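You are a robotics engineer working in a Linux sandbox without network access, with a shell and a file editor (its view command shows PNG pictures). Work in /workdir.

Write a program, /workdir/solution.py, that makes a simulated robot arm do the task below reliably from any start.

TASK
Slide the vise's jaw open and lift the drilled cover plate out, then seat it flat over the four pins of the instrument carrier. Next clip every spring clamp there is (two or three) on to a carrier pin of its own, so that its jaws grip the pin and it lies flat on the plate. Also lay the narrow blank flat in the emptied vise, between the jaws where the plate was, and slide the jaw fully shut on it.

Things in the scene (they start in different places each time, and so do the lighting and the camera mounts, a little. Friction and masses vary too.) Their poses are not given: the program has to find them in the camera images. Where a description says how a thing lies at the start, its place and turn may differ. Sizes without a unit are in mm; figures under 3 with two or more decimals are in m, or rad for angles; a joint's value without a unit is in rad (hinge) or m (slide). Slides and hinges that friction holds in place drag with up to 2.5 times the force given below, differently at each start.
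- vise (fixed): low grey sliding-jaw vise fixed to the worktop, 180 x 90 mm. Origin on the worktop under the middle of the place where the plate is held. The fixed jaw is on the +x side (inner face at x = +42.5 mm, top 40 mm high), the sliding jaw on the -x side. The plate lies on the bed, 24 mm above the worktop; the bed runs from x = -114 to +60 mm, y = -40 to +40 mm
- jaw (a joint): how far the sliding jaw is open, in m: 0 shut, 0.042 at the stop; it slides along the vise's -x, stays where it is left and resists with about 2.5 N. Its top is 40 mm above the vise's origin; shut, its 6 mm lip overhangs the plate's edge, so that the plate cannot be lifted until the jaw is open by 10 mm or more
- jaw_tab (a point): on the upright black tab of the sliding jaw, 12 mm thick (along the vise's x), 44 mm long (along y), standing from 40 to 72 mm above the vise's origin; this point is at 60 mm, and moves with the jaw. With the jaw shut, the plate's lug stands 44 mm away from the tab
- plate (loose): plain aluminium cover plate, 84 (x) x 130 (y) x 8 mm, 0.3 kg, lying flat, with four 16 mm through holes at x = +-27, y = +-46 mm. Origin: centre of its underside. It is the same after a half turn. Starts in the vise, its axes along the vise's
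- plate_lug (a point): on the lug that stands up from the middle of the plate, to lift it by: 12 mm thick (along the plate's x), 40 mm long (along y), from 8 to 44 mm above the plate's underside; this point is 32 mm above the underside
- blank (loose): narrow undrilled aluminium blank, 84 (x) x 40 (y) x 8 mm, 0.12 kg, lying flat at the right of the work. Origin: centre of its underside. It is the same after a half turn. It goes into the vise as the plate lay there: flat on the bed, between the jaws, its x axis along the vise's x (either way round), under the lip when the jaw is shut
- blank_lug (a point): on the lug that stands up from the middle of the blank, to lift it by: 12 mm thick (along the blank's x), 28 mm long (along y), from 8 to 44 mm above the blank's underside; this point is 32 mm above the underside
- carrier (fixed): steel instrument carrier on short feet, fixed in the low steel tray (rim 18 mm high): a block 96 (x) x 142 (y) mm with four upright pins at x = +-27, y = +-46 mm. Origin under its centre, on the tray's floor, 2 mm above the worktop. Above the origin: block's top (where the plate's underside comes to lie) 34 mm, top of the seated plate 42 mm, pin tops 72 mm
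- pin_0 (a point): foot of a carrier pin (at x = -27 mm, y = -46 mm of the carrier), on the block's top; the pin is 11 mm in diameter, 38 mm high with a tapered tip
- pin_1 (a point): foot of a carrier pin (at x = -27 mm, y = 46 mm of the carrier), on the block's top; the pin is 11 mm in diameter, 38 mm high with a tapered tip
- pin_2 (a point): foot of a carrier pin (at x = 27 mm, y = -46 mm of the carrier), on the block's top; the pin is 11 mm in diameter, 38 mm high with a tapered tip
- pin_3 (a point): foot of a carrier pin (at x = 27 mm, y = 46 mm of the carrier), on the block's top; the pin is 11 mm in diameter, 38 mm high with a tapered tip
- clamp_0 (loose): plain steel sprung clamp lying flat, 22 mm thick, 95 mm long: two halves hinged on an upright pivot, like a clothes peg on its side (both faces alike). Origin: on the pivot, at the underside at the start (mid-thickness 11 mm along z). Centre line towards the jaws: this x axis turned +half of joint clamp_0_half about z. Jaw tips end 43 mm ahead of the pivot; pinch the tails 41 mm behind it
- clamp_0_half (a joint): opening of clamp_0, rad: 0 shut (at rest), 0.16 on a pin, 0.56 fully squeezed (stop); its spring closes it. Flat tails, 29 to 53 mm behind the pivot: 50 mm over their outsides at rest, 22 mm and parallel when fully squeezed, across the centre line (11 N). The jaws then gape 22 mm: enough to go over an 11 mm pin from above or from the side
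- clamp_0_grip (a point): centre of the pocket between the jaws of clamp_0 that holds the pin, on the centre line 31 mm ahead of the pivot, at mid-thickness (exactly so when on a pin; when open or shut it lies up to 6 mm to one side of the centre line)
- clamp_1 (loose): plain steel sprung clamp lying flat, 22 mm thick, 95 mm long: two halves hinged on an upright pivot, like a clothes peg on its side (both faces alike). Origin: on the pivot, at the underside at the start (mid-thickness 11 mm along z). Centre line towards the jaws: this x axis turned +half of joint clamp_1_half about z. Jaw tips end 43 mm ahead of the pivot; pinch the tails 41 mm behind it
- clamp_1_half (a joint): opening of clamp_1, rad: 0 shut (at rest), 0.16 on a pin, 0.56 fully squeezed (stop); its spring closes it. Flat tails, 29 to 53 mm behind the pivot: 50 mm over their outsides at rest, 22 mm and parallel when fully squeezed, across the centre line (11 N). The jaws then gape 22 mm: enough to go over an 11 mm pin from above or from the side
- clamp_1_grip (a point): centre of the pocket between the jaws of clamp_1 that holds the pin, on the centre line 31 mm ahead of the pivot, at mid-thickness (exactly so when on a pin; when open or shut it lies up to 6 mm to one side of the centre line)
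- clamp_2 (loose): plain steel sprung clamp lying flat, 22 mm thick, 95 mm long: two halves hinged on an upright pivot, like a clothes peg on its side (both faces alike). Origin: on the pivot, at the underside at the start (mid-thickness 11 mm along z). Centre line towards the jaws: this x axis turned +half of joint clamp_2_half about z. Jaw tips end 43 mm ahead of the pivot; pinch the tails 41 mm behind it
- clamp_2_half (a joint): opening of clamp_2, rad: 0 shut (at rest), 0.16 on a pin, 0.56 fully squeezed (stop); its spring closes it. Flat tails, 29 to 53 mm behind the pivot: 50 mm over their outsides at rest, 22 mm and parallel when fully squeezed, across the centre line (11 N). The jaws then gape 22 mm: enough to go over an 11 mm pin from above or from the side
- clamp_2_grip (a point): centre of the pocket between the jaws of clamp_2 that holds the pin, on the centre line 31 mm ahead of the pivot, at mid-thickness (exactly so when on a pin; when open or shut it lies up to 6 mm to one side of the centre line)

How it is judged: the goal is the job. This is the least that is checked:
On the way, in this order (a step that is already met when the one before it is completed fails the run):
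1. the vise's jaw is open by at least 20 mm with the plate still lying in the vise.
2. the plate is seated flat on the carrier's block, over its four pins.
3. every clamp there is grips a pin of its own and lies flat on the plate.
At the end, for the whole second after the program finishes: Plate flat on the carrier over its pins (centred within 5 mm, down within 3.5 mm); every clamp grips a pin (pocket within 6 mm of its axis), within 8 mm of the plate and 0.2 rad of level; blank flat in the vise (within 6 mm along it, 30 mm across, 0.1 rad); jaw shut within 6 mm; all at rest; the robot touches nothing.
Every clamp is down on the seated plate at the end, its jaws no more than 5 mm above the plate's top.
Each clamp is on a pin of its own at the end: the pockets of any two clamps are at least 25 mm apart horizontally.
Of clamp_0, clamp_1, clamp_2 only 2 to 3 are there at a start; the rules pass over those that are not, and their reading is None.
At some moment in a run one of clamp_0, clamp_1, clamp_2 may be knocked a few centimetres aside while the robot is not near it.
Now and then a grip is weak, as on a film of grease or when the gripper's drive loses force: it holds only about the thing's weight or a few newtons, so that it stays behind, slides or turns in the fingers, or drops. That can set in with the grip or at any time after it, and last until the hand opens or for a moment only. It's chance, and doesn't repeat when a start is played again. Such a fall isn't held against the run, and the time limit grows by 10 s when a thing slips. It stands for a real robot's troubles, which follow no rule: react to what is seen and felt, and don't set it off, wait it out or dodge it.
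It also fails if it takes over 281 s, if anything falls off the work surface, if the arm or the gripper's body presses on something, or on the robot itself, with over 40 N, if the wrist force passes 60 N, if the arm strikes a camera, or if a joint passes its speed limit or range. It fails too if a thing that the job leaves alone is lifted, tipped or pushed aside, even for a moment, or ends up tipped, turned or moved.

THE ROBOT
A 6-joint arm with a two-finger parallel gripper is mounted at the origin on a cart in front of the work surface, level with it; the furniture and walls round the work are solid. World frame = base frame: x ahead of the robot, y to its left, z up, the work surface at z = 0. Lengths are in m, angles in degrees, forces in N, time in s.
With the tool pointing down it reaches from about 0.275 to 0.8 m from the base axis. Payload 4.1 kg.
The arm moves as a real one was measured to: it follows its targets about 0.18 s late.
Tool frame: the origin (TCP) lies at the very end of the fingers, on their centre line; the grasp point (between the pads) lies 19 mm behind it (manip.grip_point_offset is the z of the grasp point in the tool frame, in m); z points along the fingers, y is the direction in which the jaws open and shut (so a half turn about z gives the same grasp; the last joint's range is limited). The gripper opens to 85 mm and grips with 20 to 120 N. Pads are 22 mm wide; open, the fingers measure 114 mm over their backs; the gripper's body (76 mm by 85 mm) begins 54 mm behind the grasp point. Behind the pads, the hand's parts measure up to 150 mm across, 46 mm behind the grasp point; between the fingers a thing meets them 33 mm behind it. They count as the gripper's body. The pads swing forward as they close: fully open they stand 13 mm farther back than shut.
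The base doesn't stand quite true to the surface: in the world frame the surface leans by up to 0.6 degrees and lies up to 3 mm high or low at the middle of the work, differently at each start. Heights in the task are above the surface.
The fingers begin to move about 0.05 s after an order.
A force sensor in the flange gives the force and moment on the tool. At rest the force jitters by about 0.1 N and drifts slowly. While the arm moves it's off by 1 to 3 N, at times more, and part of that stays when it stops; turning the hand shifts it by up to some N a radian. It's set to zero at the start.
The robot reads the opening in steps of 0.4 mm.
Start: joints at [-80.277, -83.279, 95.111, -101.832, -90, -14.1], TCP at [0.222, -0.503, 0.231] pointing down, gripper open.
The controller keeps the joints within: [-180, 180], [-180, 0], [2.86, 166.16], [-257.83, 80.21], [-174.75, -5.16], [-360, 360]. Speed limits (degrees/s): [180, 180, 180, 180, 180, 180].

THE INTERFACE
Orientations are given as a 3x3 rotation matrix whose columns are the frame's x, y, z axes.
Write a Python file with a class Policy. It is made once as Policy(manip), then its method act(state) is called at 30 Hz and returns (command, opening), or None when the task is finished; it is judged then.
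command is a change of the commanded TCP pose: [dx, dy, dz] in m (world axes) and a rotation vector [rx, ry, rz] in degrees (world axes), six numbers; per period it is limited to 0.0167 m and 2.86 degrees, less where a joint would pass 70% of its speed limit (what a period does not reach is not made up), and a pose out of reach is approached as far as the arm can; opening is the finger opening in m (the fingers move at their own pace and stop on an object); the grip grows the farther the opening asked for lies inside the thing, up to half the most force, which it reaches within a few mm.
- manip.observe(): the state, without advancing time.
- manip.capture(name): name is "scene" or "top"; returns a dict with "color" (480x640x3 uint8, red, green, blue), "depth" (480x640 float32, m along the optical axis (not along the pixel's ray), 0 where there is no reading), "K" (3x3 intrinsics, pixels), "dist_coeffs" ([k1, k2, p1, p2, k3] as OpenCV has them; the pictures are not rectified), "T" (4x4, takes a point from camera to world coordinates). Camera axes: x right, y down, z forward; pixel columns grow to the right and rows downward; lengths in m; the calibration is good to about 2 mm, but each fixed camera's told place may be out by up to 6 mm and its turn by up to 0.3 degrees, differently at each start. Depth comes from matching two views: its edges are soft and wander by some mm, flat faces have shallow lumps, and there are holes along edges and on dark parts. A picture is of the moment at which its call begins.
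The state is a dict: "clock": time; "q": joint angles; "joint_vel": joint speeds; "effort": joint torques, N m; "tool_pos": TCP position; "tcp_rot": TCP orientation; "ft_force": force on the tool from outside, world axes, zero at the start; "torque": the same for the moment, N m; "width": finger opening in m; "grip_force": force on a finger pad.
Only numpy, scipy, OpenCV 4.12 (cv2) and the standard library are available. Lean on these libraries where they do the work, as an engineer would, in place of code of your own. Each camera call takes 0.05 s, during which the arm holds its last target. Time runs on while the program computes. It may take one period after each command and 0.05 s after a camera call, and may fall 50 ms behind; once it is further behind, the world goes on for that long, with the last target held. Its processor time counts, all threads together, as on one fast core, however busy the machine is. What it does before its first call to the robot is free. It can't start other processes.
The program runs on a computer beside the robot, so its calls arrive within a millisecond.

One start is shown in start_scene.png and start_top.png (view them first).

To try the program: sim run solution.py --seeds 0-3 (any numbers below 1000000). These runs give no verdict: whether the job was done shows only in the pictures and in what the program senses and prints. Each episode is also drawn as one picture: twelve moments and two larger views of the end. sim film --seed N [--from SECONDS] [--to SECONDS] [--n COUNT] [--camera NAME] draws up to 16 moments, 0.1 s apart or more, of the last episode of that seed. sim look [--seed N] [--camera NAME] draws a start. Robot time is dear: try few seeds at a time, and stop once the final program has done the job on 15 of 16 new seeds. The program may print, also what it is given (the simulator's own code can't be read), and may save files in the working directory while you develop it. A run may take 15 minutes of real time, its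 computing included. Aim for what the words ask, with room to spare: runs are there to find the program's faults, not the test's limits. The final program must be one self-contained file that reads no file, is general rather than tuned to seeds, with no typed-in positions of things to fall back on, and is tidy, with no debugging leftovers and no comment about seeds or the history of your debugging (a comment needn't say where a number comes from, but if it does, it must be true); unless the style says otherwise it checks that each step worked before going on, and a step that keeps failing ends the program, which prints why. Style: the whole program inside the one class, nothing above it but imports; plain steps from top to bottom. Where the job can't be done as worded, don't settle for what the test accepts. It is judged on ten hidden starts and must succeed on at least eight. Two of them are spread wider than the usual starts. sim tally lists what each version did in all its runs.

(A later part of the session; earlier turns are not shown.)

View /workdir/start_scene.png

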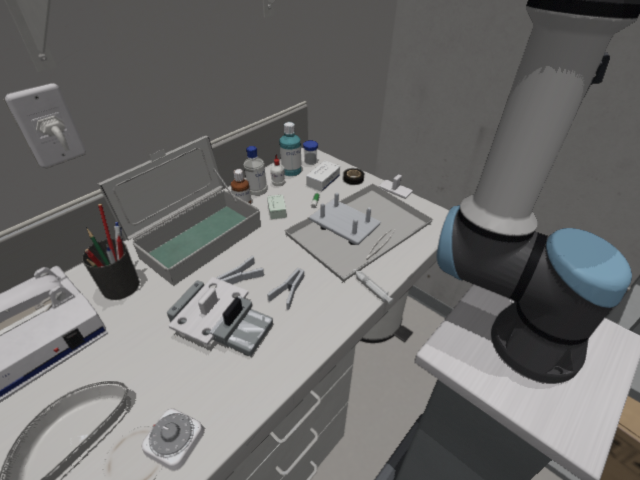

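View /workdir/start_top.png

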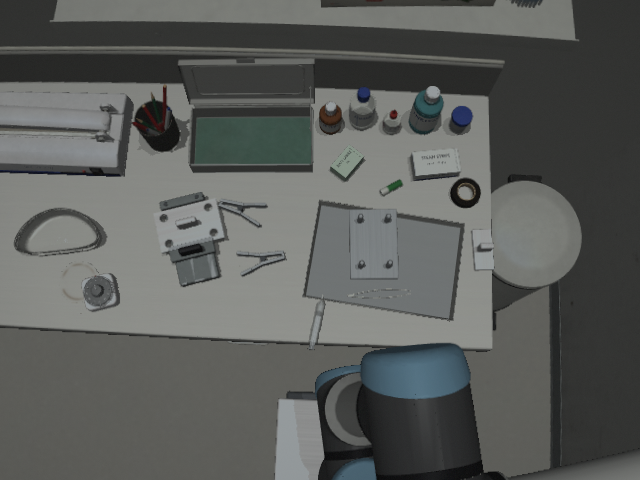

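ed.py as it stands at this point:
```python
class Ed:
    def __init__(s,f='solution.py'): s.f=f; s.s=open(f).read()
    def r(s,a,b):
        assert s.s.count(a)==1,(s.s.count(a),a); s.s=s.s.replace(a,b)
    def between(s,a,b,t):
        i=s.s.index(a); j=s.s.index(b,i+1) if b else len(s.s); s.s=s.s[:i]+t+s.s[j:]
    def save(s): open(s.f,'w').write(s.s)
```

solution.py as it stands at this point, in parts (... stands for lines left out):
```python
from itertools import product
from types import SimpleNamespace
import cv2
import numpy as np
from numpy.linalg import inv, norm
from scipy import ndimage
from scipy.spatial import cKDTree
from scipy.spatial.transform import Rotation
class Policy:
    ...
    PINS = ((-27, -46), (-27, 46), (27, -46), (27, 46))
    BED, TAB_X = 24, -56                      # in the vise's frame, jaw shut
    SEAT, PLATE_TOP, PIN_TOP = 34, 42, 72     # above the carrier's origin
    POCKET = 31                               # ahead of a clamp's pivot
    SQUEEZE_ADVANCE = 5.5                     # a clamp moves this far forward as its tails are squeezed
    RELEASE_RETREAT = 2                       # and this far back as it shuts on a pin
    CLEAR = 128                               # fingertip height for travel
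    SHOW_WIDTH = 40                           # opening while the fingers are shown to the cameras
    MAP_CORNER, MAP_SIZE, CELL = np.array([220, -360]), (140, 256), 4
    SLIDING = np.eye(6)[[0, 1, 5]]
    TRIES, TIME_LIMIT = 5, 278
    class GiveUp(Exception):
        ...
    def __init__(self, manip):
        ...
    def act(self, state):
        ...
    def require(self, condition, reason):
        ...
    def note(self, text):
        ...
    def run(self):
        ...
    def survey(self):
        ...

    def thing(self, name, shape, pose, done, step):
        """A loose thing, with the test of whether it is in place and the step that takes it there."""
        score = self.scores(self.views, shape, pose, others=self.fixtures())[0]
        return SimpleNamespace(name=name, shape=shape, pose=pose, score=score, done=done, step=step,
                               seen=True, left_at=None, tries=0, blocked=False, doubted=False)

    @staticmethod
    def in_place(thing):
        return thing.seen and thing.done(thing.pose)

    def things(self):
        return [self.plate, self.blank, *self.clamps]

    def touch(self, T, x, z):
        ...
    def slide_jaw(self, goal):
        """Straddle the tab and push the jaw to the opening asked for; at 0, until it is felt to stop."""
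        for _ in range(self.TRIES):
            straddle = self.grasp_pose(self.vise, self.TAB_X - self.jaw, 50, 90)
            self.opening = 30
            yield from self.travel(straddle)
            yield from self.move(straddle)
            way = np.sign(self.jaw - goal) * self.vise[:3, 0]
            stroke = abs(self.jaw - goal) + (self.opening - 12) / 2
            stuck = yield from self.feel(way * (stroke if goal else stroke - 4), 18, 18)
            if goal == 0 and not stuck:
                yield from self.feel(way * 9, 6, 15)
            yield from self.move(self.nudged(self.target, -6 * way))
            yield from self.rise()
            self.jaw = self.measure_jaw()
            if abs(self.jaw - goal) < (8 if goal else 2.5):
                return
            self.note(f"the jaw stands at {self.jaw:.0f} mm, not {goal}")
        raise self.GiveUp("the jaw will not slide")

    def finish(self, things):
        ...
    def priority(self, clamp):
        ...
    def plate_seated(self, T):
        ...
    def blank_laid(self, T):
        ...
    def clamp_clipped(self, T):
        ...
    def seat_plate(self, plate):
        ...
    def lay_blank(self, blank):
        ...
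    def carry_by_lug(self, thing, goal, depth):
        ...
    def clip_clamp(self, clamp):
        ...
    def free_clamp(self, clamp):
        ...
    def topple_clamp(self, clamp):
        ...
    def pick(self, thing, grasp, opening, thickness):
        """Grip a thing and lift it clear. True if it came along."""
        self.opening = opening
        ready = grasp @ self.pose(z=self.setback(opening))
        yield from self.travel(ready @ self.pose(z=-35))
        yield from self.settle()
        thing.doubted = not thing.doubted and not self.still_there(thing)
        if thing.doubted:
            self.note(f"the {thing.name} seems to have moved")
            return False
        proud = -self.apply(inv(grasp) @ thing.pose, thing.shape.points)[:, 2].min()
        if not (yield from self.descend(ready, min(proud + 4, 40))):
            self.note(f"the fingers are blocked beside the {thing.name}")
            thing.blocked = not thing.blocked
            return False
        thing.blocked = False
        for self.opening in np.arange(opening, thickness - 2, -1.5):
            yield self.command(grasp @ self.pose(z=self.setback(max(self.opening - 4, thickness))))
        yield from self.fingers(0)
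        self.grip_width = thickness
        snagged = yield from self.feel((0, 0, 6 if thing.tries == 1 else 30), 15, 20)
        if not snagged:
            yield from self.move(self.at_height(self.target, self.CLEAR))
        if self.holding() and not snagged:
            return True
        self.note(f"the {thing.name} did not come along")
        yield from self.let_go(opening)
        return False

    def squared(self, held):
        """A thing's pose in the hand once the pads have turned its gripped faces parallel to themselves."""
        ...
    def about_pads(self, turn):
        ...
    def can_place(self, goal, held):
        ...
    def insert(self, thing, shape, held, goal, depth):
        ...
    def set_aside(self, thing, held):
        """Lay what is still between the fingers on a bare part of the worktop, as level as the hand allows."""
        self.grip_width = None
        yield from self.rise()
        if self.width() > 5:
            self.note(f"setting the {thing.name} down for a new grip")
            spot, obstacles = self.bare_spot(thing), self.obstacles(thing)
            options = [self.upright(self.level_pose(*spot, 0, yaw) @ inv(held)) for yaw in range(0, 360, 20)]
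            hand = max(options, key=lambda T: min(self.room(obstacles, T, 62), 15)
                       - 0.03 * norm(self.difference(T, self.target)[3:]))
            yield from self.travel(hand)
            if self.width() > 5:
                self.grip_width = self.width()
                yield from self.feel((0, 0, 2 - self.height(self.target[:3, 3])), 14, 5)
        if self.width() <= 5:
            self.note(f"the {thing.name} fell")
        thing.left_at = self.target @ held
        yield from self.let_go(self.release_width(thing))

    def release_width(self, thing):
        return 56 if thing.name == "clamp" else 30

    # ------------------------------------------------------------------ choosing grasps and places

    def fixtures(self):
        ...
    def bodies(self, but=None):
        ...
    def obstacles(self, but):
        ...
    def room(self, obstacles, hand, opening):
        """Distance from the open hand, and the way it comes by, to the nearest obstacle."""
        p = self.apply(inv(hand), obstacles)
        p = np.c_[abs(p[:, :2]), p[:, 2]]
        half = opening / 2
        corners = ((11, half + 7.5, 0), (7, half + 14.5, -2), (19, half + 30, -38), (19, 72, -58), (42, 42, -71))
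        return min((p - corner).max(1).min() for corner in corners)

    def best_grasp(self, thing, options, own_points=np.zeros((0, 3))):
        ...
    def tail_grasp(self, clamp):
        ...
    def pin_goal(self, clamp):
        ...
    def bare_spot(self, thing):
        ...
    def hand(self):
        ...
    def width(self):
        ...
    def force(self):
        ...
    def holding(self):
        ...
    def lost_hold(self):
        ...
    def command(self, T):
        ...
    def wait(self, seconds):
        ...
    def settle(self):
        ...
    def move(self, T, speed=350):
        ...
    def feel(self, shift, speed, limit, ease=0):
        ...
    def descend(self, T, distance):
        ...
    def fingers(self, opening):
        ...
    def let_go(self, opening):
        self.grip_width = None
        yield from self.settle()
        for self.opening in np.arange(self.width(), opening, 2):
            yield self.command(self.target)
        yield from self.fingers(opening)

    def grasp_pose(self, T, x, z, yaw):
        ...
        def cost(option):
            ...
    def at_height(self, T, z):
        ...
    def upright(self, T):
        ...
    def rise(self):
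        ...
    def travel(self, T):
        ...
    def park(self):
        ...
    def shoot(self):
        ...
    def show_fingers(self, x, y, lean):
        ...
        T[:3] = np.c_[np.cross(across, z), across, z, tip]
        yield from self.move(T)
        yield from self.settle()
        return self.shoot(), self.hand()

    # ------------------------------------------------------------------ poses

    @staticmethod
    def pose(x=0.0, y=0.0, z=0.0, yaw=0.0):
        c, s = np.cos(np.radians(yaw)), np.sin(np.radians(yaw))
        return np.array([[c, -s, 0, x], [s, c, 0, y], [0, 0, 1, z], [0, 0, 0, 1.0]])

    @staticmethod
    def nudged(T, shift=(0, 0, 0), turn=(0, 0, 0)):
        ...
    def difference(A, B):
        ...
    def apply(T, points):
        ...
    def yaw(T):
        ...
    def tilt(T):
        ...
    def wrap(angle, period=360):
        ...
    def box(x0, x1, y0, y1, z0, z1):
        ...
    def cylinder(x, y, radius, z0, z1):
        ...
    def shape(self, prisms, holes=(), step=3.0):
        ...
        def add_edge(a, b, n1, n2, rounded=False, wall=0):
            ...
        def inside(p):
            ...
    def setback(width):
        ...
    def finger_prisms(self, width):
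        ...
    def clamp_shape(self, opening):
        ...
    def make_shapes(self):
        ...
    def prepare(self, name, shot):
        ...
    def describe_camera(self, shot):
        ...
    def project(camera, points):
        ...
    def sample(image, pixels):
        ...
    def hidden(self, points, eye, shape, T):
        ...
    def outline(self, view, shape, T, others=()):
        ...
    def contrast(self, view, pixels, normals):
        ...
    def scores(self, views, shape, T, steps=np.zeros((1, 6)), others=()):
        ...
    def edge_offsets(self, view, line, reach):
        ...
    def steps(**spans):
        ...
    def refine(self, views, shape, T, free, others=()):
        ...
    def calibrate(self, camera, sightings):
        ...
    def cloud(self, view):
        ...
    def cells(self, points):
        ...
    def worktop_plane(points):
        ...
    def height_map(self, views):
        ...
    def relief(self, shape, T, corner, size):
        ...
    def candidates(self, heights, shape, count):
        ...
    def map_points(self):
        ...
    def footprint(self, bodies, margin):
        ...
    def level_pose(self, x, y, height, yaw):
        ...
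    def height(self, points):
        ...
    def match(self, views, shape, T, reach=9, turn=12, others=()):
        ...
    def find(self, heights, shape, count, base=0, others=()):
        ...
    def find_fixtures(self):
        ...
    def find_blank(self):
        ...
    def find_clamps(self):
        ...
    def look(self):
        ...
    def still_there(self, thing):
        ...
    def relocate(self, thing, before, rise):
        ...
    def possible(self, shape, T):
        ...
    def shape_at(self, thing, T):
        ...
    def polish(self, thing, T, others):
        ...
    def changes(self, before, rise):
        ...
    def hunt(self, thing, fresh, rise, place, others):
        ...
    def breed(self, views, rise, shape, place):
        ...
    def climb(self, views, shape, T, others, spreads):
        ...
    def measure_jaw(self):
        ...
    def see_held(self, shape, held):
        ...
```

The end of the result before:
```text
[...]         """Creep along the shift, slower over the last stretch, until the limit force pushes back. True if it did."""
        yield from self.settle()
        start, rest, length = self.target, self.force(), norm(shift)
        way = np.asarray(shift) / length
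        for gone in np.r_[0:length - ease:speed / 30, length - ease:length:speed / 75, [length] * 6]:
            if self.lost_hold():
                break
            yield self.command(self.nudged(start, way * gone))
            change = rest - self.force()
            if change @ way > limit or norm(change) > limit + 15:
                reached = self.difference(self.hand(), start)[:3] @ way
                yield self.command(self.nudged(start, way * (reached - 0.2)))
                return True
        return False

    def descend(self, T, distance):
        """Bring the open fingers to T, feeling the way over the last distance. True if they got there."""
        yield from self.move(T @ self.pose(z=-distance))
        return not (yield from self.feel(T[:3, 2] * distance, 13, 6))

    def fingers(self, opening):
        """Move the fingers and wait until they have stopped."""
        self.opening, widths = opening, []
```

```bash
cd /workdir; python3 - <<'E'
from ed import Ed
e=Ed()
e.r("""        corners = ((11, half + 7.5, 0), (7, half + 14.5, -2), (19, half + 30, -38), (19, 72, -58), (42, 42, -71))
""","""        corners = ((11, half + 7.5, 0), (7, half + 14.5, -2), (19, half + 30, -38),    # pads, fingers, links
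                   (19, 72, -58), (42, 42, -71), (65, 65, -170))                       # knuckles, body, wrist
""")
e.r('''        self.note(f"the {thing.name} did not come along")
''','''        self.note(f"the {thing.name} did not come along")
        self.grip_width = None
        yield from self.settle()
        if self.width() > 5 and self.target[2, 3] > grasp[2, 3] + 5:
            yield from self.feel((0, 0, grasp[2, 3] - self.target[2, 3]), 14, 5)
''')
e.r('''        yield from self.rise()
        if self.width() > 5:
            self.note(f"setting''','''        yield from self.rise()
        yield from self.settle()
        if self.width() > 5:
            self.note(f"setting''')
e.r('''            if self.width() > 5:
                self.grip_width = self.width()
                yield from self.feel((0, 0, 2 - self.height(self.target[:3, 3])), 14, 5)
        if self.width() <= 5:
''','''        if self.width() > 5:
            yield from self.feel((0, 0, 2 - self.height(self.target[:3, 3])), 14, 5)
        else:
''')
e.r('''        for self.opening in np.arange(opening, thickness - 2, -1.5):
''','''        # The pads swing forward as they close, so the hand draws back to match.
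        while self.opening > thickness - 1:
            self.opening -= 1.5
''')
e.r('''        for self.opening in np.arange(self.width(), opening, 2):
''','''        for width in np.arange(self.width(), opening, 2):
            self.opening = width
''')
e.r('''    def release_width(self, thing):''','''    @staticmethod
    def release_width(thing):''')
e.save()
e=Ed('sidetail.py')
e.r("(72,80)","(88,80,92,84)"); e.r("*spot,62,","*spot,140,")
e.save()
E
cat solution.py devtail.py sidetail.py > side.py; sim run side.py --seeds 3 | grep -v FORCE; sed -n '484,$p' solution.py; awk 'length>120' solution.py
```

```text
seed 3: ran (64.22 s, 8.32 s of it while the program computed)
  peaks (forces smoothed over 0.04 s; joint_speed as a share of its limit): {'wrist_N': 24.39, 'joint_speed': 0.43}
  printed:
    KEY 160028
     18.7 s:   touch -1.1
     24.8 s:   touch -0.1
     24.8 s: survey vise 0.66 car 0.63 plate 0.61 blank 0.59 clamp 0.67 clamp 0.65
     47.0 s:   reloc clamp [ 258.    50.2   19.    41.4 -102.9 -109.8] sc 0.64 done (np.True_, np.False_) [8]
     47.0 s:   reloc clamp [-3.1  5.  -0.  -0.1 -0.1 -2.8] sc 0.66 done (np.True_, np.False_) [8]
     47.0 s: tilt 87
     56.7 s:   weak True w 22.0 f 3.2
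     57.8 s: the clamp did not come along
     57.8 s:   weak False w 12.5 f 0.3
     62.1 s:   reloc clamp [  5.6   1.5   6.6   2.2 -15.6  -1.1] sc 0.65 done (np.True_, np.False_) [9]
     62.1 s: tilt 88
seed 3 drawn, picture: /workdir/pics/film_35_3.png
1 run
        return not (yield from self.feel(T[:3, 2] * distance, 13, 6))

    def fingers(self, opening):
        """Move the fingers and wait until they have stopped."""
        self.opening, widths = opening, []
        while len(widths) < 8 or (np.ptp(widths[-5:]) > 0.2 and len(widths) < 60):
            yield self.command(self.target)
            widths.append(self.width())

    def let_go(self, opening):
        self.grip_width = None
        yield from self.settle()
        for width in np.arange(self.width(), opening, 2):
            self.opening = width
            yield self.command(self.target)
        yield from self.fingers(opening)

    def grasp_pose(self, T, x, z, yaw):
        """The hand pointing down at a point of T, the way round that spares the last joint."""
        options = [T @ self.pose(x, 0, z, yaw + half) @ np.diag([1, -1, -1, 1]) for half in (0, 180)]

        def cost(option):
            turn = self.wrap(self.yaw(option) - self.yaw(self.hand()))
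            swing = np.degrees(np.arctan2(option[1, 3], option[0, 3]) - np.arctan2(*self.hand()[1::-1, 3]))
            return abs(turn) + 10 * max(0, abs(self.state["q"][5] - turn + swing) - 110)

        return min(options, key=cost)

    def at_height(self, T, z):
        return self.nudged(T, (0, 0, z - T[2, 3]))

    def upright(self, T):
        """The hand pose T, turned about the pads until it leans by no more than 30 degrees."""
        axis = np.cross((0, 0, 1), -T[2, :3])
        return T @ self.about_pads(axis / (norm(axis) + 1e-9) * max(0, 150 - self.tilt(T)))

    def rise(self):
        """Draw the hand up to the height for travel, at first along its fingers if it leans."""
        if self.target[2, 3] < self.CLEAR - 1:
            if self.tilt(self.target) < 177:
                yield from self.move(self.target @ self.pose(z=-35))
            yield from self.move(self.at_height(self.target, self.CLEAR))
            yield from self.wait(0.1)

    def travel(self, T):
        """Take the hand to above T, clear of everything."""
        yield from self.rise()
        yield from self.move(self.at_height(T, max(self.CLEAR, T[2, 3])), 450)

    def park(self):
        """Take the arm out of the cameras' way; returns their views."""
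        yield from self.travel(self.grasp_pose(self.pose(330, -400), 0, 200, -60))
        yield from self.settle()
        return self.shoot()

    def shoot(self):
        shots = {name: self.manip.capture(name) for name in ("top", "scene")}
        self.cameras = self.cameras or {name: self.describe_camera(shot) for name, shot in shots.items()}
        return [self.prepare(name, shot) for name, shot in shots.items()]

    def show_fingers(self, x, y, lean):
        """Hold the fingers where both cameras see the sides of the pads; returns the two views."""
        tip = np.array([x, y, self.CLEAR])
        heading = np.arctan2(y, x) + np.radians(lean)
        z = np.array([0.643 * np.cos(heading), 0.643 * np.sin(heading), -0.766])
        z /= norm(z)
        facing = sum((c.T[:3, 3] - tip) / norm(c.T[:3, 3] - tip) for c in self.cameras.values())
        across = np.cross(z, facing)
        across *= np.copysign(1 / norm(across), across @ self.target[:3, 1])
        T = np.eye(4)
        T[:3] = np.c_[np.cross(across, z), across, z, tip]
        yield from self.move(T)
        yield from self.settle()
        return self.shoot(), self.hand()

    # ------------------------------------------------------------------ poses

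    @staticmethod
    def pose(x=0.0, y=0.0, z=0.0, yaw=0.0):
        c, s = np.cos(np.radians(yaw)), np.sin(np.radians(yaw))
        return np.array([[c, -s, 0, x], [s, c, 0, y], [0, 0, 1, z], [0, 0, 0, 1.0]])

    @staticmethod
    def nudged(T, shift=(0, 0, 0), turn=(0, 0, 0)):
        """T shifted, and turned about its own origin, both in the parent's axes."""
        out = T.copy()
        out[:3, :3] = cv2.Rodrigues(np.radians(turn))[0] @ T[:3, :3]
        out[:3, 3] += shift
        return out

    @staticmethod
    def difference(A, B):
        """The shift and the turn that take B to A."""
        turn = Rotation.from_matrix(A[:3, :3] @ B[:3, :3].T).as_rotvec(degrees=True)
        return np.r_[A[:3, 3] - B[:3, 3], turn]

    @staticmethod
    def apply(T, points):
        return np.asarray(points) @ T[:3, :3].T + T[:3, 3]

    @staticmethod
    def yaw(T):
        return np.degrees(np.arctan2(T[1, 0], T[0, 0]))

    @staticmethod
    def tilt(T):
        return np.degrees(np.arccos(np.clip(T[2, 2], -1, 1)))

    @staticmethod
    def wrap(angle, period=360):
        return (angle + period / 2) % period - period / 2

    # ------------------------------------------------------------------ shapes

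    @staticmethod
    def box(x0, x1, y0, y1, z0, z1):
        return np.array([(x0, y0), (x1, y0), (x1, y1), (x0, y1)], float), z0, z1

    @staticmethod
    def cylinder(x, y, radius, z0, z1):
        a = np.arange(12) * np.pi / 6
        return np.c_[x + radius * np.cos(a), y + radius * np.sin(a)], z0, z1

    def shape(self, prisms, holes=(), step=3.0):
        """Edge samples, bounding planes and surface samples of a union of convex upright prisms."""
        up = np.array([0, 0, 1.0])
        edges, planes, starts, skin = [], [], [], []

        def add_edge(a, b, n1, n2, rounded=False, wall=0):
            count = max(1, round(norm(b - a) / step))
            for f in (np.arange(count) + 0.5) / count:
                edges.append(np.concatenate([a + f * (b - a), (b - a) / norm(b - a), n1, n2, [rounded, wall]]))

        for outline, z0, z1 in prisms:
            starts.append(len(planes))
            planes += [(0, 0, 1, z1), (0, 0, -1, -z0)]
            corners = np.c_[outline, np.zeros(len(outline))]
            for a, b in zip(corners, np.roll(corners, -1, 0)):
                side = np.cross(b - a, up) / norm(b - a)
                side *= np.sign(side @ (a - corners.mean(0)))
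                planes.append((*side, side @ a))
                add_edge(a + z1 * up, b + z1 * up, side, up)
                add_edge(a + z0 * up, b + z0 * up, side, -up, wall=z1 - z0 if z1 - z0 < 12 else 0)
            sides = np.array(planes[-len(outline):])[:, :3]
            for i, a in enumerate(corners):
                add_edge(a + z0 * up, a + z1 * up, sides[i], sides[i - 1], len(outline) > 4)
            low, high = np.r_[outline.min(0), z0], np.r_[outline.max(0), z1]
            axes = [np.linspace(a, b, int((b - a) / 3) + 2) for a, b in zip(low, high)]
            grid = np.stack(np.meshgrid(*axes), -1).reshape(-1, 3)
            own = np.array(planes[starts[-1]:])
            skin.append(grid[abs((grid @ own[:, :3].T - own[:, 3]).max(1) + 0.8) < 1.2])
        for outline, _, z1 in holes:
            corners = np.c_[outline, np.full(len(outline), z1)]
            for a, b in zip(corners, np.roll(corners, -1, 0)):
                add_edge(a, b, up, up)
        edges, planes = np.array(edges), np.array(planes)

        def inside(p):
            return (np.maximum.reduceat(p @ planes[:, :3].T - planes[:, 3], starts, 1) < -0.01).any(1)

        p, n1, n2 = edges[:, :3], 0.4 * edges[:, 6:9], 0.4 * edges[:, 9:12]
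        seam = (inside(p + n1 - n2) | inside(p - n1 + n2)) & ~inside(p + n1 + n2)
        edges = edges[~seam]
        return SimpleNamespace(points=edges[:, :3], along=edges[:, 3:6], n1=edges[:, 6:9], n2=edges[:, 9:12],
                               rounded=edges[:, 12] > 0, wall=edges[:, 13], planes=planes, starts=starts,
                               prisms=prisms, skin=np.vstack(skin))

    @staticmethod
    def setback(width):
        """How far the fingertips stand behind the TCP at this opening."""
        return 57.2 - np.sqrt(57.5 ** 2 - (width / 2 - 5.75) ** 2)

    def finger_prisms(self, width):
        y, z = width / 2, -self.setback(width)
        return [prism for s in (1, -1) for prism in (
            self.box(-11, 11, s * (y + 0.5), s * (y + 7.25), z - 36.5, z - 1.5),
            self.box(-6.25, 6.25, s * (y + 7.25), s * (y + 13.75), z - 36.5, z - 4))]

    def clamp_shape(self, opening):
        """A clamp opened by so many rad: origin under the pivot, x along the centre line."""
        jaw = np.array([(0, 6), (43, 2), (43, 8), (0, 11)])
        tail = np.array([(-52, 7.5), (1, 6), (1, 10.5), (-52, 11)])
        prisms = [self.cylinder(0, 0, 6.5, 4, 18)]
        for part, angle in ((jaw, opening / 2), (tail, opening / 2 - 0.28)):
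            outline = part @ self.pose(yaw=np.degrees(angle))[:2, :2].T
            prisms += [(outline, 0, 22), (outline * (1, -1), 0, 22)]
        return self.shape(prisms)

    def make_shapes(self):
        box = self.box
        self.vise_shape = self.shape([box(-114, 60, -39, 39, 6, 24), box(42.5, 60, -45, 45, 24, 40)])
        self.jaw_shape = self.shape([box(-69, -36.5, -45, 45, 26, 40), box(-62, -51, -21, 21, 40, 70)])
        self.plate_shape = self.shape([box(-42, 42, -65, 65, 0, 8), box(-6, 6, -20, 20, 8, 44)],
                                      [self.cylinder(x, y, 8.7, 0, 8) for x, y in self.PINS])
        self.blank_shape = self.shape([box(-42, 42, -20, 20, 0, 8), box(-6, 6, -14, 14, 8, 44)])
        self.carrier_shape = self.shape([box(-47.5, 47.5, -70.5, 70.5, 25, 34)]
                                        + [self.cylinder(x, y, 5.5, 34, 68) for x, y in self.PINS])
        self.loaded_shape = self.shape(
            self.vise_shape.prisms + self.jaw_shape.prisms
            + [(outline, z0 + self.BED, z1 + self.BED) for outline, z0, z1 in self.plate_shape.prisms],
            [self.cylinder(x, y, 8.7, 0, self.BED + 8) for x, y in self.PINS])
        self.shut_shape, self.clipped_shape, self.squeezed_shape = map(self.clamp_shape, (0, 0.16, 0.56))
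        self.squeezed_tree = cKDTree(self.squeezed_shape.skin)
        self.hand_shapes = {
            width: self.shape(self.finger_prisms(width) + [box(-14, 14, -38, 38, -65, -38),
                                                           box(-20, 20, -62, 62, -150, -65)], step=50)
            for width in (11, 20)}
        self.finger_shape = self.shape(self.finger_prisms(self.SHOW_WIDTH), step=2)

    # ------------------------------------------------------------------ edges in the pictures

    def prepare(self, name, shot):
        """A camera shot with its colour gradients as a structure tensor."""
        colour = shot["color"].astype(np.float32)
        colour *= 100 / np.percentile(colour[::8, ::8], 85)
        gx, gy = (cv2.Scharr(colour, cv2.CV_32F, dx, 1 - dx, scale=1 / 32) for dx in (1, 0))
        mean = np.full((1, 3), 1 / 3)
        tensor = cv2.merge([cv2.transform(g, mean) for g in (gx * gx, 2 * gx * gy, gy * gy)])
        return SimpleNamespace(camera=self.cameras[name], colour=colour, tensor=tensor, depth=shot["depth"] * 1000)

    def describe_camera(self, shot):
        T = np.array(shot["T"], float)
        T[:3, 3] *= 1000
        K, dist = np.array(shot["K"], float), np.array(shot["dist_coeffs"], float)
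        rows, cols = shot["depth"].shape
        pixels = np.stack(np.meshgrid(np.arange(cols), np.arange(rows)), -1).astype(np.float32)
        rays = cv2.undistortPoints(pixels.reshape(-1, 1, 2), K, dist).reshape(rows, cols, 2)
        return SimpleNamespace(T=T, K=K, dist=dist, rays=np.dstack([rays, np.ones((rows, cols), np.float32)]))

    @staticmethod
    def project(camera, points):
        p = (points - camera.T[:3, 3]) @ camera.T[:3, :3]
        x, y = p[..., 0] / p[..., 2], p[..., 1] / p[..., 2]
        k1, k2, p1, p2, k3 = camera.dist
        r2 = x * x + y * y
        gain = 1 + r2 * (k1 + r2 * (k2 + r2 * k3)) + 2 * p1 * y + 2 * p2 * x
        return np.stack([x * gain + p2 * r2, y * gain + p1 * r2], -1) @ camera.K[:2, :2].T + camera.K[:2, 2]

    @staticmethod
    def sample(image, pixels):
        return cv2.remap(image, pixels.astype(np.float32, copy=False), None, cv2.INTER_LINEAR)

    def hidden(self, points, eye, shape, T):
        """Which points have the shape at T between them and the eye."""
        back = inv(T)
        p, eye = self.apply(back, points), self.apply(back, eye)
        rate = (eye - p) @ shape.planes[:, :3].T + 1e-9
        t = (shape.planes[:, 3] - 0.2 - p @ shape.planes[:, :3].T) / rate
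        enter = np.maximum.reduceat(np.where(rate < 0, t, 0), shape.starts, 1)
        leave = np.minimum.reduceat(np.where(rate > 0, t, 1), shape.starts, 1)
        return (enter < leave).any(1)

    def outline(self, view, shape, T, others=()):
        """Visible edge samples: world points, pixels, unit normals and d(pixel)/d(shift, turn)."""
        eye = view.camera.T[:3, 3]
        sight = self.apply(inv(T), eye) - shape.points
        front1, front2 = (sight * shape.n1).sum(1) > 0, (sight * shape.n2).sum(1) > 0
        keep = np.flatnonzero(np.where(shape.rounded, front1 ^ front2, front1 | front2))
        points = self.apply(T, shape.points)
        for body in [(shape, T), *others]:
            keep = keep[~self.hidden(points[keep], eye, *body)]
        u, v = np.clip(self.project(view.camera, points[keep]), 0, np.array(view.depth.shape[::-1]) - 1).astype(int).T
        keep = keep[(view.depth[v, u] == 0) | (view.depth[v, u] > (points[keep] - eye) @ view.camera.T[:3, 2] - 70)]
        points, along, wall = points[keep], shape.along[keep] @ T[:3, :3].T, shape.wall[keep]
        axes = np.eye(3)[:, None]
        moves = np.concatenate([[0 * along, along], axes + 0 * along, np.radians(np.cross(axes, points - T[:3, 3]))])
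        pixels = self.project(view.camera, points + moves)
        normals = (pixels[1] - pixels[0])[:, ::-1] * (1, -1)
        length = norm(normals, axis=1) + 1e-9
        normals, slopes = normals / length[:, None], pixels[2:] - pixels[0]
        # The lower edge of a thin slab counts for less where it cannot be told from the upper one.
        breadth = wall * abs(T[:3, 2] @ (slopes[:3] * normals).sum(2))
        weights = length * np.where(wall > 0, np.clip(breadth - 1.3, 0, 1), 1)
        return SimpleNamespace(points=points, pixels=pixels[0], normals=normals, weights=weights, slopes=slopes)

    def contrast(self, view, pixels, normals):
        """Strength of the colour gradient across the edges, for rows of pixels."""
< truncated lines 295-418 >
...          mask = cv2.dilate(np.float32(relief > 0), np.ones((5, 5)))
            relief = cv2.GaussianBlur((relief + cv2.erode(relief, np.ones((2, 2)))) / 2, (0, 0), 1.3) * mask
            fits.append((2 * cv2.filter2D(heights, -1, relief) - cv2.filter2D(heights ** 2, -1, mask))
                        / (relief ** 2).sum())
        fits = np.array(fits)
        peaks = (fits == ndimage.maximum_filter(fits, (3, 5, 5), mode="wrap")) & (fits > 0.2)
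        best = np.argwhere(peaks)[np.argsort(-fits[peaks])[:count]]
        return [(*(peak[1:] * self.CELL + self.MAP_CORNER), yaws[peak[0]]) for peak in best]

    def map_points(self):
        xy = np.moveaxis(np.indices(self.MAP_SIZE), 0, -1) * self.CELL + self.MAP_CORNER
        return np.dstack([xy, xy @ self.plane[:2] + self.plane[2]])

    def footprint(self, bodies, margin):
        """The map cells within the margin of these bodies."""
        empty = np.ones(self.MAP_SIZE, bool)
        for shape, T in bodies:
            empty[tuple(self.cells(self.apply(T, shape.skin))[0].T)] = False
        return ndimage.distance_transform_edt(empty) * self.CELL <= margin

    def level_pose(self, x, y, height, yaw):
        """A pose parallel to the worktop, at this height above it."""
        a, b, c = self.plane
        return self.nudged(self.pose(x, y, a * x + b * y + c + height, yaw), turn=np.degrees([b, -a, 0]))

    def height(self, points):
        return points[..., 2] - points[..., :2] @ self.plane[:2] - self.plane[2]

    def match(self, views, shape, T, reach=9, turn=12, others=()):
        """The best fit of a shape slid and turned a little from T, and its score."""
        steps = self.steps(x=(reach, 1.5), y=(reach, 1.5), yaw=(turn, 2))
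        best = steps[self.scores(views, shape, T, steps, others).argmax()]
        T = self.refine(views, shape, self.nudged(T, best[:3], best[3:]), self.SLIDING, others)
        return T, self.scores(views, shape, T, others=others)[0]

    def find(self, heights, shape, count, base=0, others=()):
        """Level poses of a shape with their scores, the best first."""
        found = [self.match(self.views, shape, self.level_pose(x, y, base, yaw), others=others)
                 for x, y, yaw in self.candidates(heights, shape, count)]
        return sorted(found, key=lambda item: -item[1])

    def find_fixtures(self):
        vises = self.find(self.heights, self.loaded_shape, 2)
        self.require(vises and vises[0][1] > 0.38, "cannot find the vise with the plate in it")
        self.vise = vises[0][0]
        rest = self.heights * ~self.footprint([(self.loaded_shape, self.vise)], 8)
        carriers = self.find(rest, self.carrier_shape, 3, base=2)
        self.require(carriers and carriers[0][1] > 0.33, "cannot find the carrier")
        self.carrier = carriers[0][0]

    def find_blank(self):
        """Depth shows little of the blank but its lug, so each small bump right of the carrier is tried."""
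        heights = np.maximum(self.heights, 0)
        bumps = cv2.GaussianBlur(cv2.morphologyEx(heights, cv2.MORPH_TOPHAT, np.ones((9, 9))), (0, 0), 1.5)
        grid = self.map_points()
        peaks = ((bumps == ndimage.maximum_filter(bumps, 5)) & (ndimage.maximum_filter(heights, 9) < 55)
                 & (grid[..., 1] < self.carrier[1, 3] - 70) & (norm(grid[..., :2], axis=2) > 350))
        places = grid[peaks][np.argsort(-bumps[peaks])[:10]]
        found = [self.match(self.views, self.blank_shape, self.level_pose(x, y, 0, yaw), 13.5, 10)
                 for (x, y, _), yaw in product(places, np.arange(0, 180, 22.5))]
        self.require(found, "cannot find the blank")
        T, score = self.match(self.views, self.blank_shape, max(found, key=lambda item: item[1])[0])
        self.require(score > 0.4, "cannot find the blank")
        return T

    def find_clamps(self):
        """Find the clamps on the worktop that are not known yet, or have been lost from sight."""
        while sum(clamp.seen for clamp in self.clamps) < 3:
            heights = self.heights * ~self.footprint(self.bodies(), 6)
            # Beyond the two fixtures there are rims and clutter, so a fit must be better there to be believed.
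            found = [T for T, score in self.find(heights, self.shut_shape, 20, others=self.bodies())
                     if score > (0.52 if self.carrier[1, 3] < T[1, 3] < self.vise[1, 3] else 0.58)]
            if not found:
                return
            clamp = self.thing("clamp", self.shut_shape, found[0], self.clamp_clipped, self.clip_clamp)
            lost = [i for i, known in enumerate(self.clamps) if not known.seen]
            if lost:
                clamp.tries = self.clamps.pop(lost[0]).tries
            self.clamps.append(clamp)

    # ------------------------------------------------------------------ keeping track of things

    def look(self):
        """Park the arm and bring the pose of every loose thing up to date."""
        before, heights_before = self.views, self.heights
        self.views = yield from self.park()
        self.heights, _ = self.height_map(self.views)
        for thing in sorted(self.things(), key=lambda thing: thing.left_at is None):
            score = self.scores(self.views, thing.shape, thing.pose, others=self.bodies(thing))[0]
            if thing.left_at is not None or not thing.seen or score < thing.score - 0.08:
                self.relocate(thing, before, self.heights - heights_before)
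            thing.left_at = None
        self.find_clamps()

    def still_there(self, thing):
        """Whether the side camera, which sees under the hovering hand, still has the thing where it was."""
        steps = self.steps(x=(15, 1.5), y=(15, 1.5), yaw=(14, 2))
        scores = self.scores(self.shoot()[1:], thing.shape, thing.pose, steps, self.bodies(thing))
        return scores[norm(steps, axis=1) < 3].max() > max(scores.max() - 0.06, 0.2)

    def relocate(self, thing, before, rise):
        """Find a thing that has moved: where it was left, if it fits there, else wherever the scene has changed."""
        others = self.bodies(thing)
        guess = thing.pose if thing.left_at is None else thing.left_at
        found = [self.polish(thing, guess, others)]
        if found[0][1] < min(0.55, thing.score - 0.03):
            fresh, places = self.changes(before, rise)
            rise = np.where(self.footprint([(thing.shape, thing.pose)], 6), self.heights, rise)
            for place in (places[0], thing.pose[:2, 3], places[1], places[0], places[0]):
                found += [self.polish(thing, T, others) for T in self.hunt(thing, fresh, rise, place, others)]
                if max(score for _, score in found) > 0.46:
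                    break
        T, score = max(found, key=lambda item: item[1])
        thing.seen = score > 0.4
        if thing.seen:
            if thing.name == "clamp" and T[2, 2] < 0:
                T = T @ self.nudged(self.pose(z=22), turn=(180, 0, 0))
            thing.pose, thing.score, thing.shape = T, score, self.shape_at(thing, T)

    def possible(self, shape, T):
        """Whether the shape at T stays out of the worktop, the fixtures and the seated plate."""
        solids, points = self.fixtures(), self.apply(T, shape.skin[::5])
        if shape is not self.plate_shape and self.in_place(self.plate):
            solids.append((self.plate_shape, self.plate.pose))
        wrong = self.height(points) < -4
        for solid, place in solids:
            depths = self.apply(inv(place), points) @ solid.planes[:, :3].T - solid.planes[:, 3]
            wrong |= (np.maximum.reduceat(depths, solid.starts, 1) < -2.5).any(1)
        return wrong.mean() < 0.06

    def shape_at(self, thing, T):
        if thing.name != "clamp":
            return thing.shape
        pocket = self.apply(inv(self.carrier) @ T, (self.POCKET, 0, 0))
        return self.clipped_shape if norm(self.PINS - pocket[:2], axis=1).min() < 8 else self.shut_shape

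    def polish(self, thing, T, others):
        """The best pose near T, and its score. It lies flat on a known surface unless another fits clearly better."""
        shape = self.shape_at(thing, T)
        levels = np.array([0, self.BED, 2 + self.SEAT, 2 + self.PLATE_TOP])
        level = levels[abs(levels - self.height(T[:3, 3])).argmin()]
        flat, flat_score = self.match(self.views, shape, self.level_pose(*T[:2, 3], level, self.yaw(T)), 9, 10, others)
        loose, score = max((self.climb(self.views, shape, start, others, (3, 3, 2, 1)) for start in (T, flat)),
                           key=lambda item: item[1])
        return max((flat, flat_score * self.possible(shape, flat)),
                   (loose, (score - 0.06) * self.possible(shape, loose)), key=lambda item: item[1])

    def changes(self, before, rise):
        """The views with only their new edges, and the two likeliest places at which something has turned up."""
        fresh, grid, lumps = [], self.map_points(), cv2.GaussianBlur(np.clip(rise, 0, 20), (0, 0), 5)
        for old, view in zip(before, self.views):
            changed = cv2.dilate(np.float32(abs(view.colour - old.colour).max(2) > 5), np.ones((3, 3)))
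            fresh.append(SimpleNamespace(**{**vars(view), "tensor": view.tensor * changed[..., None]}))
            pixels = self.project(view.camera, grid + self.heights[..., None] * (0, 0, 1))
            lumps *= np.minimum(self.sample(cv2.GaussianBlur(changed, (0, 0), 9), pixels), 0.2)
        lumps[(norm(grid[..., :2], axis=2) < 300) | (ndimage.maximum_filter(self.heights, 5) > 130)] = 0
        lumps[self.footprint(self.fixtures()[1:2], 12)] *= 0.4
        peaks = lumps == ndimage.maximum_filter(lumps, 15)
        return fresh, grid[peaks][np.argsort(-lumps[peaks])[:2], :2]

    def hunt(self, thing, fresh, rise, place, others):
        """The likeliest poses of a thing that has fallen near a place."""
        shape = self.shut_shape if thing.name == "clamp" else thing.shape
        poses = self.breed(fresh, rise, shape, place)
        for spreads, count in (((5, 3), 8), ((5, 4, 3, 2), 3)):
            found = sorted((self.climb(fresh, shape, T, others, spreads) for T in poses), key=lambda item: -item[1])
            poses = [T for T, _ in found if self.possible(shape, T)][:count]
        return poses

    def breed(self, views, rise, shape, place):
        """Evolve families of poses towards the edges and the rise in height; returns the best of each family."""
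        leans = [(0, 0, yaw) for yaw in range(0, 360, 20)]
        leans += [(*side, yaw) for side in ((90, 0), (0, 45), (0, 135)) for yaw in range(0, 360, 40)]
        families, size, kept = len(leans), 200, 16
        turns = np.repeat(Rotation.from_euler("xyz", leans, degrees=True).as_matrix(), size, 0)
        spots = np.c_[np.tile(place, (len(turns), 1)), self.random.choice((0, 0, 0, 20, 44, 70), len(turns))]
        some = self.random.choice(np.flatnonzero(~shape.rounded), 90, replace=False)
        points, along = np.float32(shape.points[some]), np.float32(shape.along[some])
        for spread in (15, 10, 8, 7, 6, 5, 4, 3, 2.5, 2):
            noise = self.random.normal(size=(len(turns), 6)) * spread * self.random.uniform(0.2, 1, (len(turns), 1))
            turns, spots = Rotation.from_rotvec(noise[:, 3:], degrees=True).as_matrix() @ turns, spots + noise[:, :3]
            spots[:, 2] = np.maximum(spots[:, 2], 0)
            rotated, directions = (a @ np.float32(turns).transpose(0, 2, 1) for a in (points, along))
            origins = spots.copy()
            origins[:, 2] += place @ self.plane[:2] + self.plane[2] - rotated[..., 2].min(1)
            world = rotated + np.float32(origins[:, None])
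            cells = (world[..., 1::-1] - self.MAP_CORNER[::-1]) / self.CELL
            merit = 0.3 * np.clip(self.sample(rise, cells) / 8, 0, 1).mean(1)
            merit -= (self.height(world) > self.sample(self.heights, cells) + 45).mean(1)
            for view in views:
                strength = view.tensor[..., :1] + view.tensor[..., 2:]
                soft = SimpleNamespace(tensor=cv2.GaussianBlur(view.tensor / (strength + 16), (0, 0), spread / 4))
                sight = view.camera.T[:3, 3] - origins.mean(0)
                normals = np.cross(directions, np.float32(sight / norm(sight))) @ np.float32(view.camera.T[:3, :2])
                length = norm(normals, axis=2) + 1e-6
                facing = (sight @ turns @ shape.n1[some].T > 0) | (sight @ turns @ shape.n2[some].T > 0)
                contrast = self.contrast(soft, self.project(view.camera, world), normals / length[..., None])
                merit += (contrast * length * facing).sum(1) / facing.sum(1)
            best = np.argsort(-merit.reshape(families, size))[:, :kept] + size * np.arange(families)[:, None]
            poses = [np.block([[turns[i], origins[i, :, None]], [np.eye(4)[3]]]) for i in best[:, 0]]
            parents = best[:, np.arange(size) % kept].ravel()
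            turns, spots = turns[parents], spots[parents]
        return poses

    def climb(self, views, shape, T, others, spreads):
        """Improve a pose in all six axes by random steps of these sizes; returns it with its score."""
        for spread in spreads:
            steps = self.random.normal(size=(1500, 6)) * spread * (1, 1, 1, 1.5, 1.5, 1.5)
            steps *= np.linspace(0, 1, len(steps))[:, None] ** 0.5
            scores = self.scores(views, shape, T, steps, others)
            T = self.nudged(T, *steps[scores.argmax()].reshape(2, 3))
        return T, scores.max()

    def measure_jaw(self):
        views, openings = self.shoot()[1:], np.arange(-2, 45, 0.5)
        return openings[np.argmax([self.scores(views, self.jaw_shape, self.vise @ self.pose(-x)) for x in openings])]

    def see_held(self, shape, held):
        """The held thing's pose in the hand. Between the pads it can only slide, and turn about their normal."""
        yield from self.settle()
        if not self.holding():
            return held
        views, hand = self.shoot()[1:], self.hand()
        others = [(self.hand_shapes[self.grip_width], hand)]
        own = self.steps(x=(12, 1.5), z=(15, 1.5), pitch=(6, 2)) + (0, 0, 9, 0, 0, 0)
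        steps = np.hstack([own[:, :3] @ hand[:3, :3].T, own[:, 3:] @ hand[:3, :3].T])
        options = []
        droop = np.sign(held[0, 0]) * np.arange(12, -97, -12) if shape is self.squeezed_shape else range(-24, 25, 12)
        for angle in droop:
            T = hand @ self.about_pads((0, angle, 0)) @ held
            moved = abs(own[:, 0]) + 3 * abs(own[:, 2]) + 2 * abs(own[:, 4] + angle)
            merit = self.scores(views, shape, T, steps, others) - 0.13 * moved / (moved + 10)
            options.append((merit.max(), self.nudged(T, *steps[merit.argmax()].reshape(2, 3))))
        merit, T = max(options, key=lambda option: option[0])
        return inv(hand) @ T if merit > self.scores(views, shape, hand @ held, others=others)[0] + 0.03 else held
```

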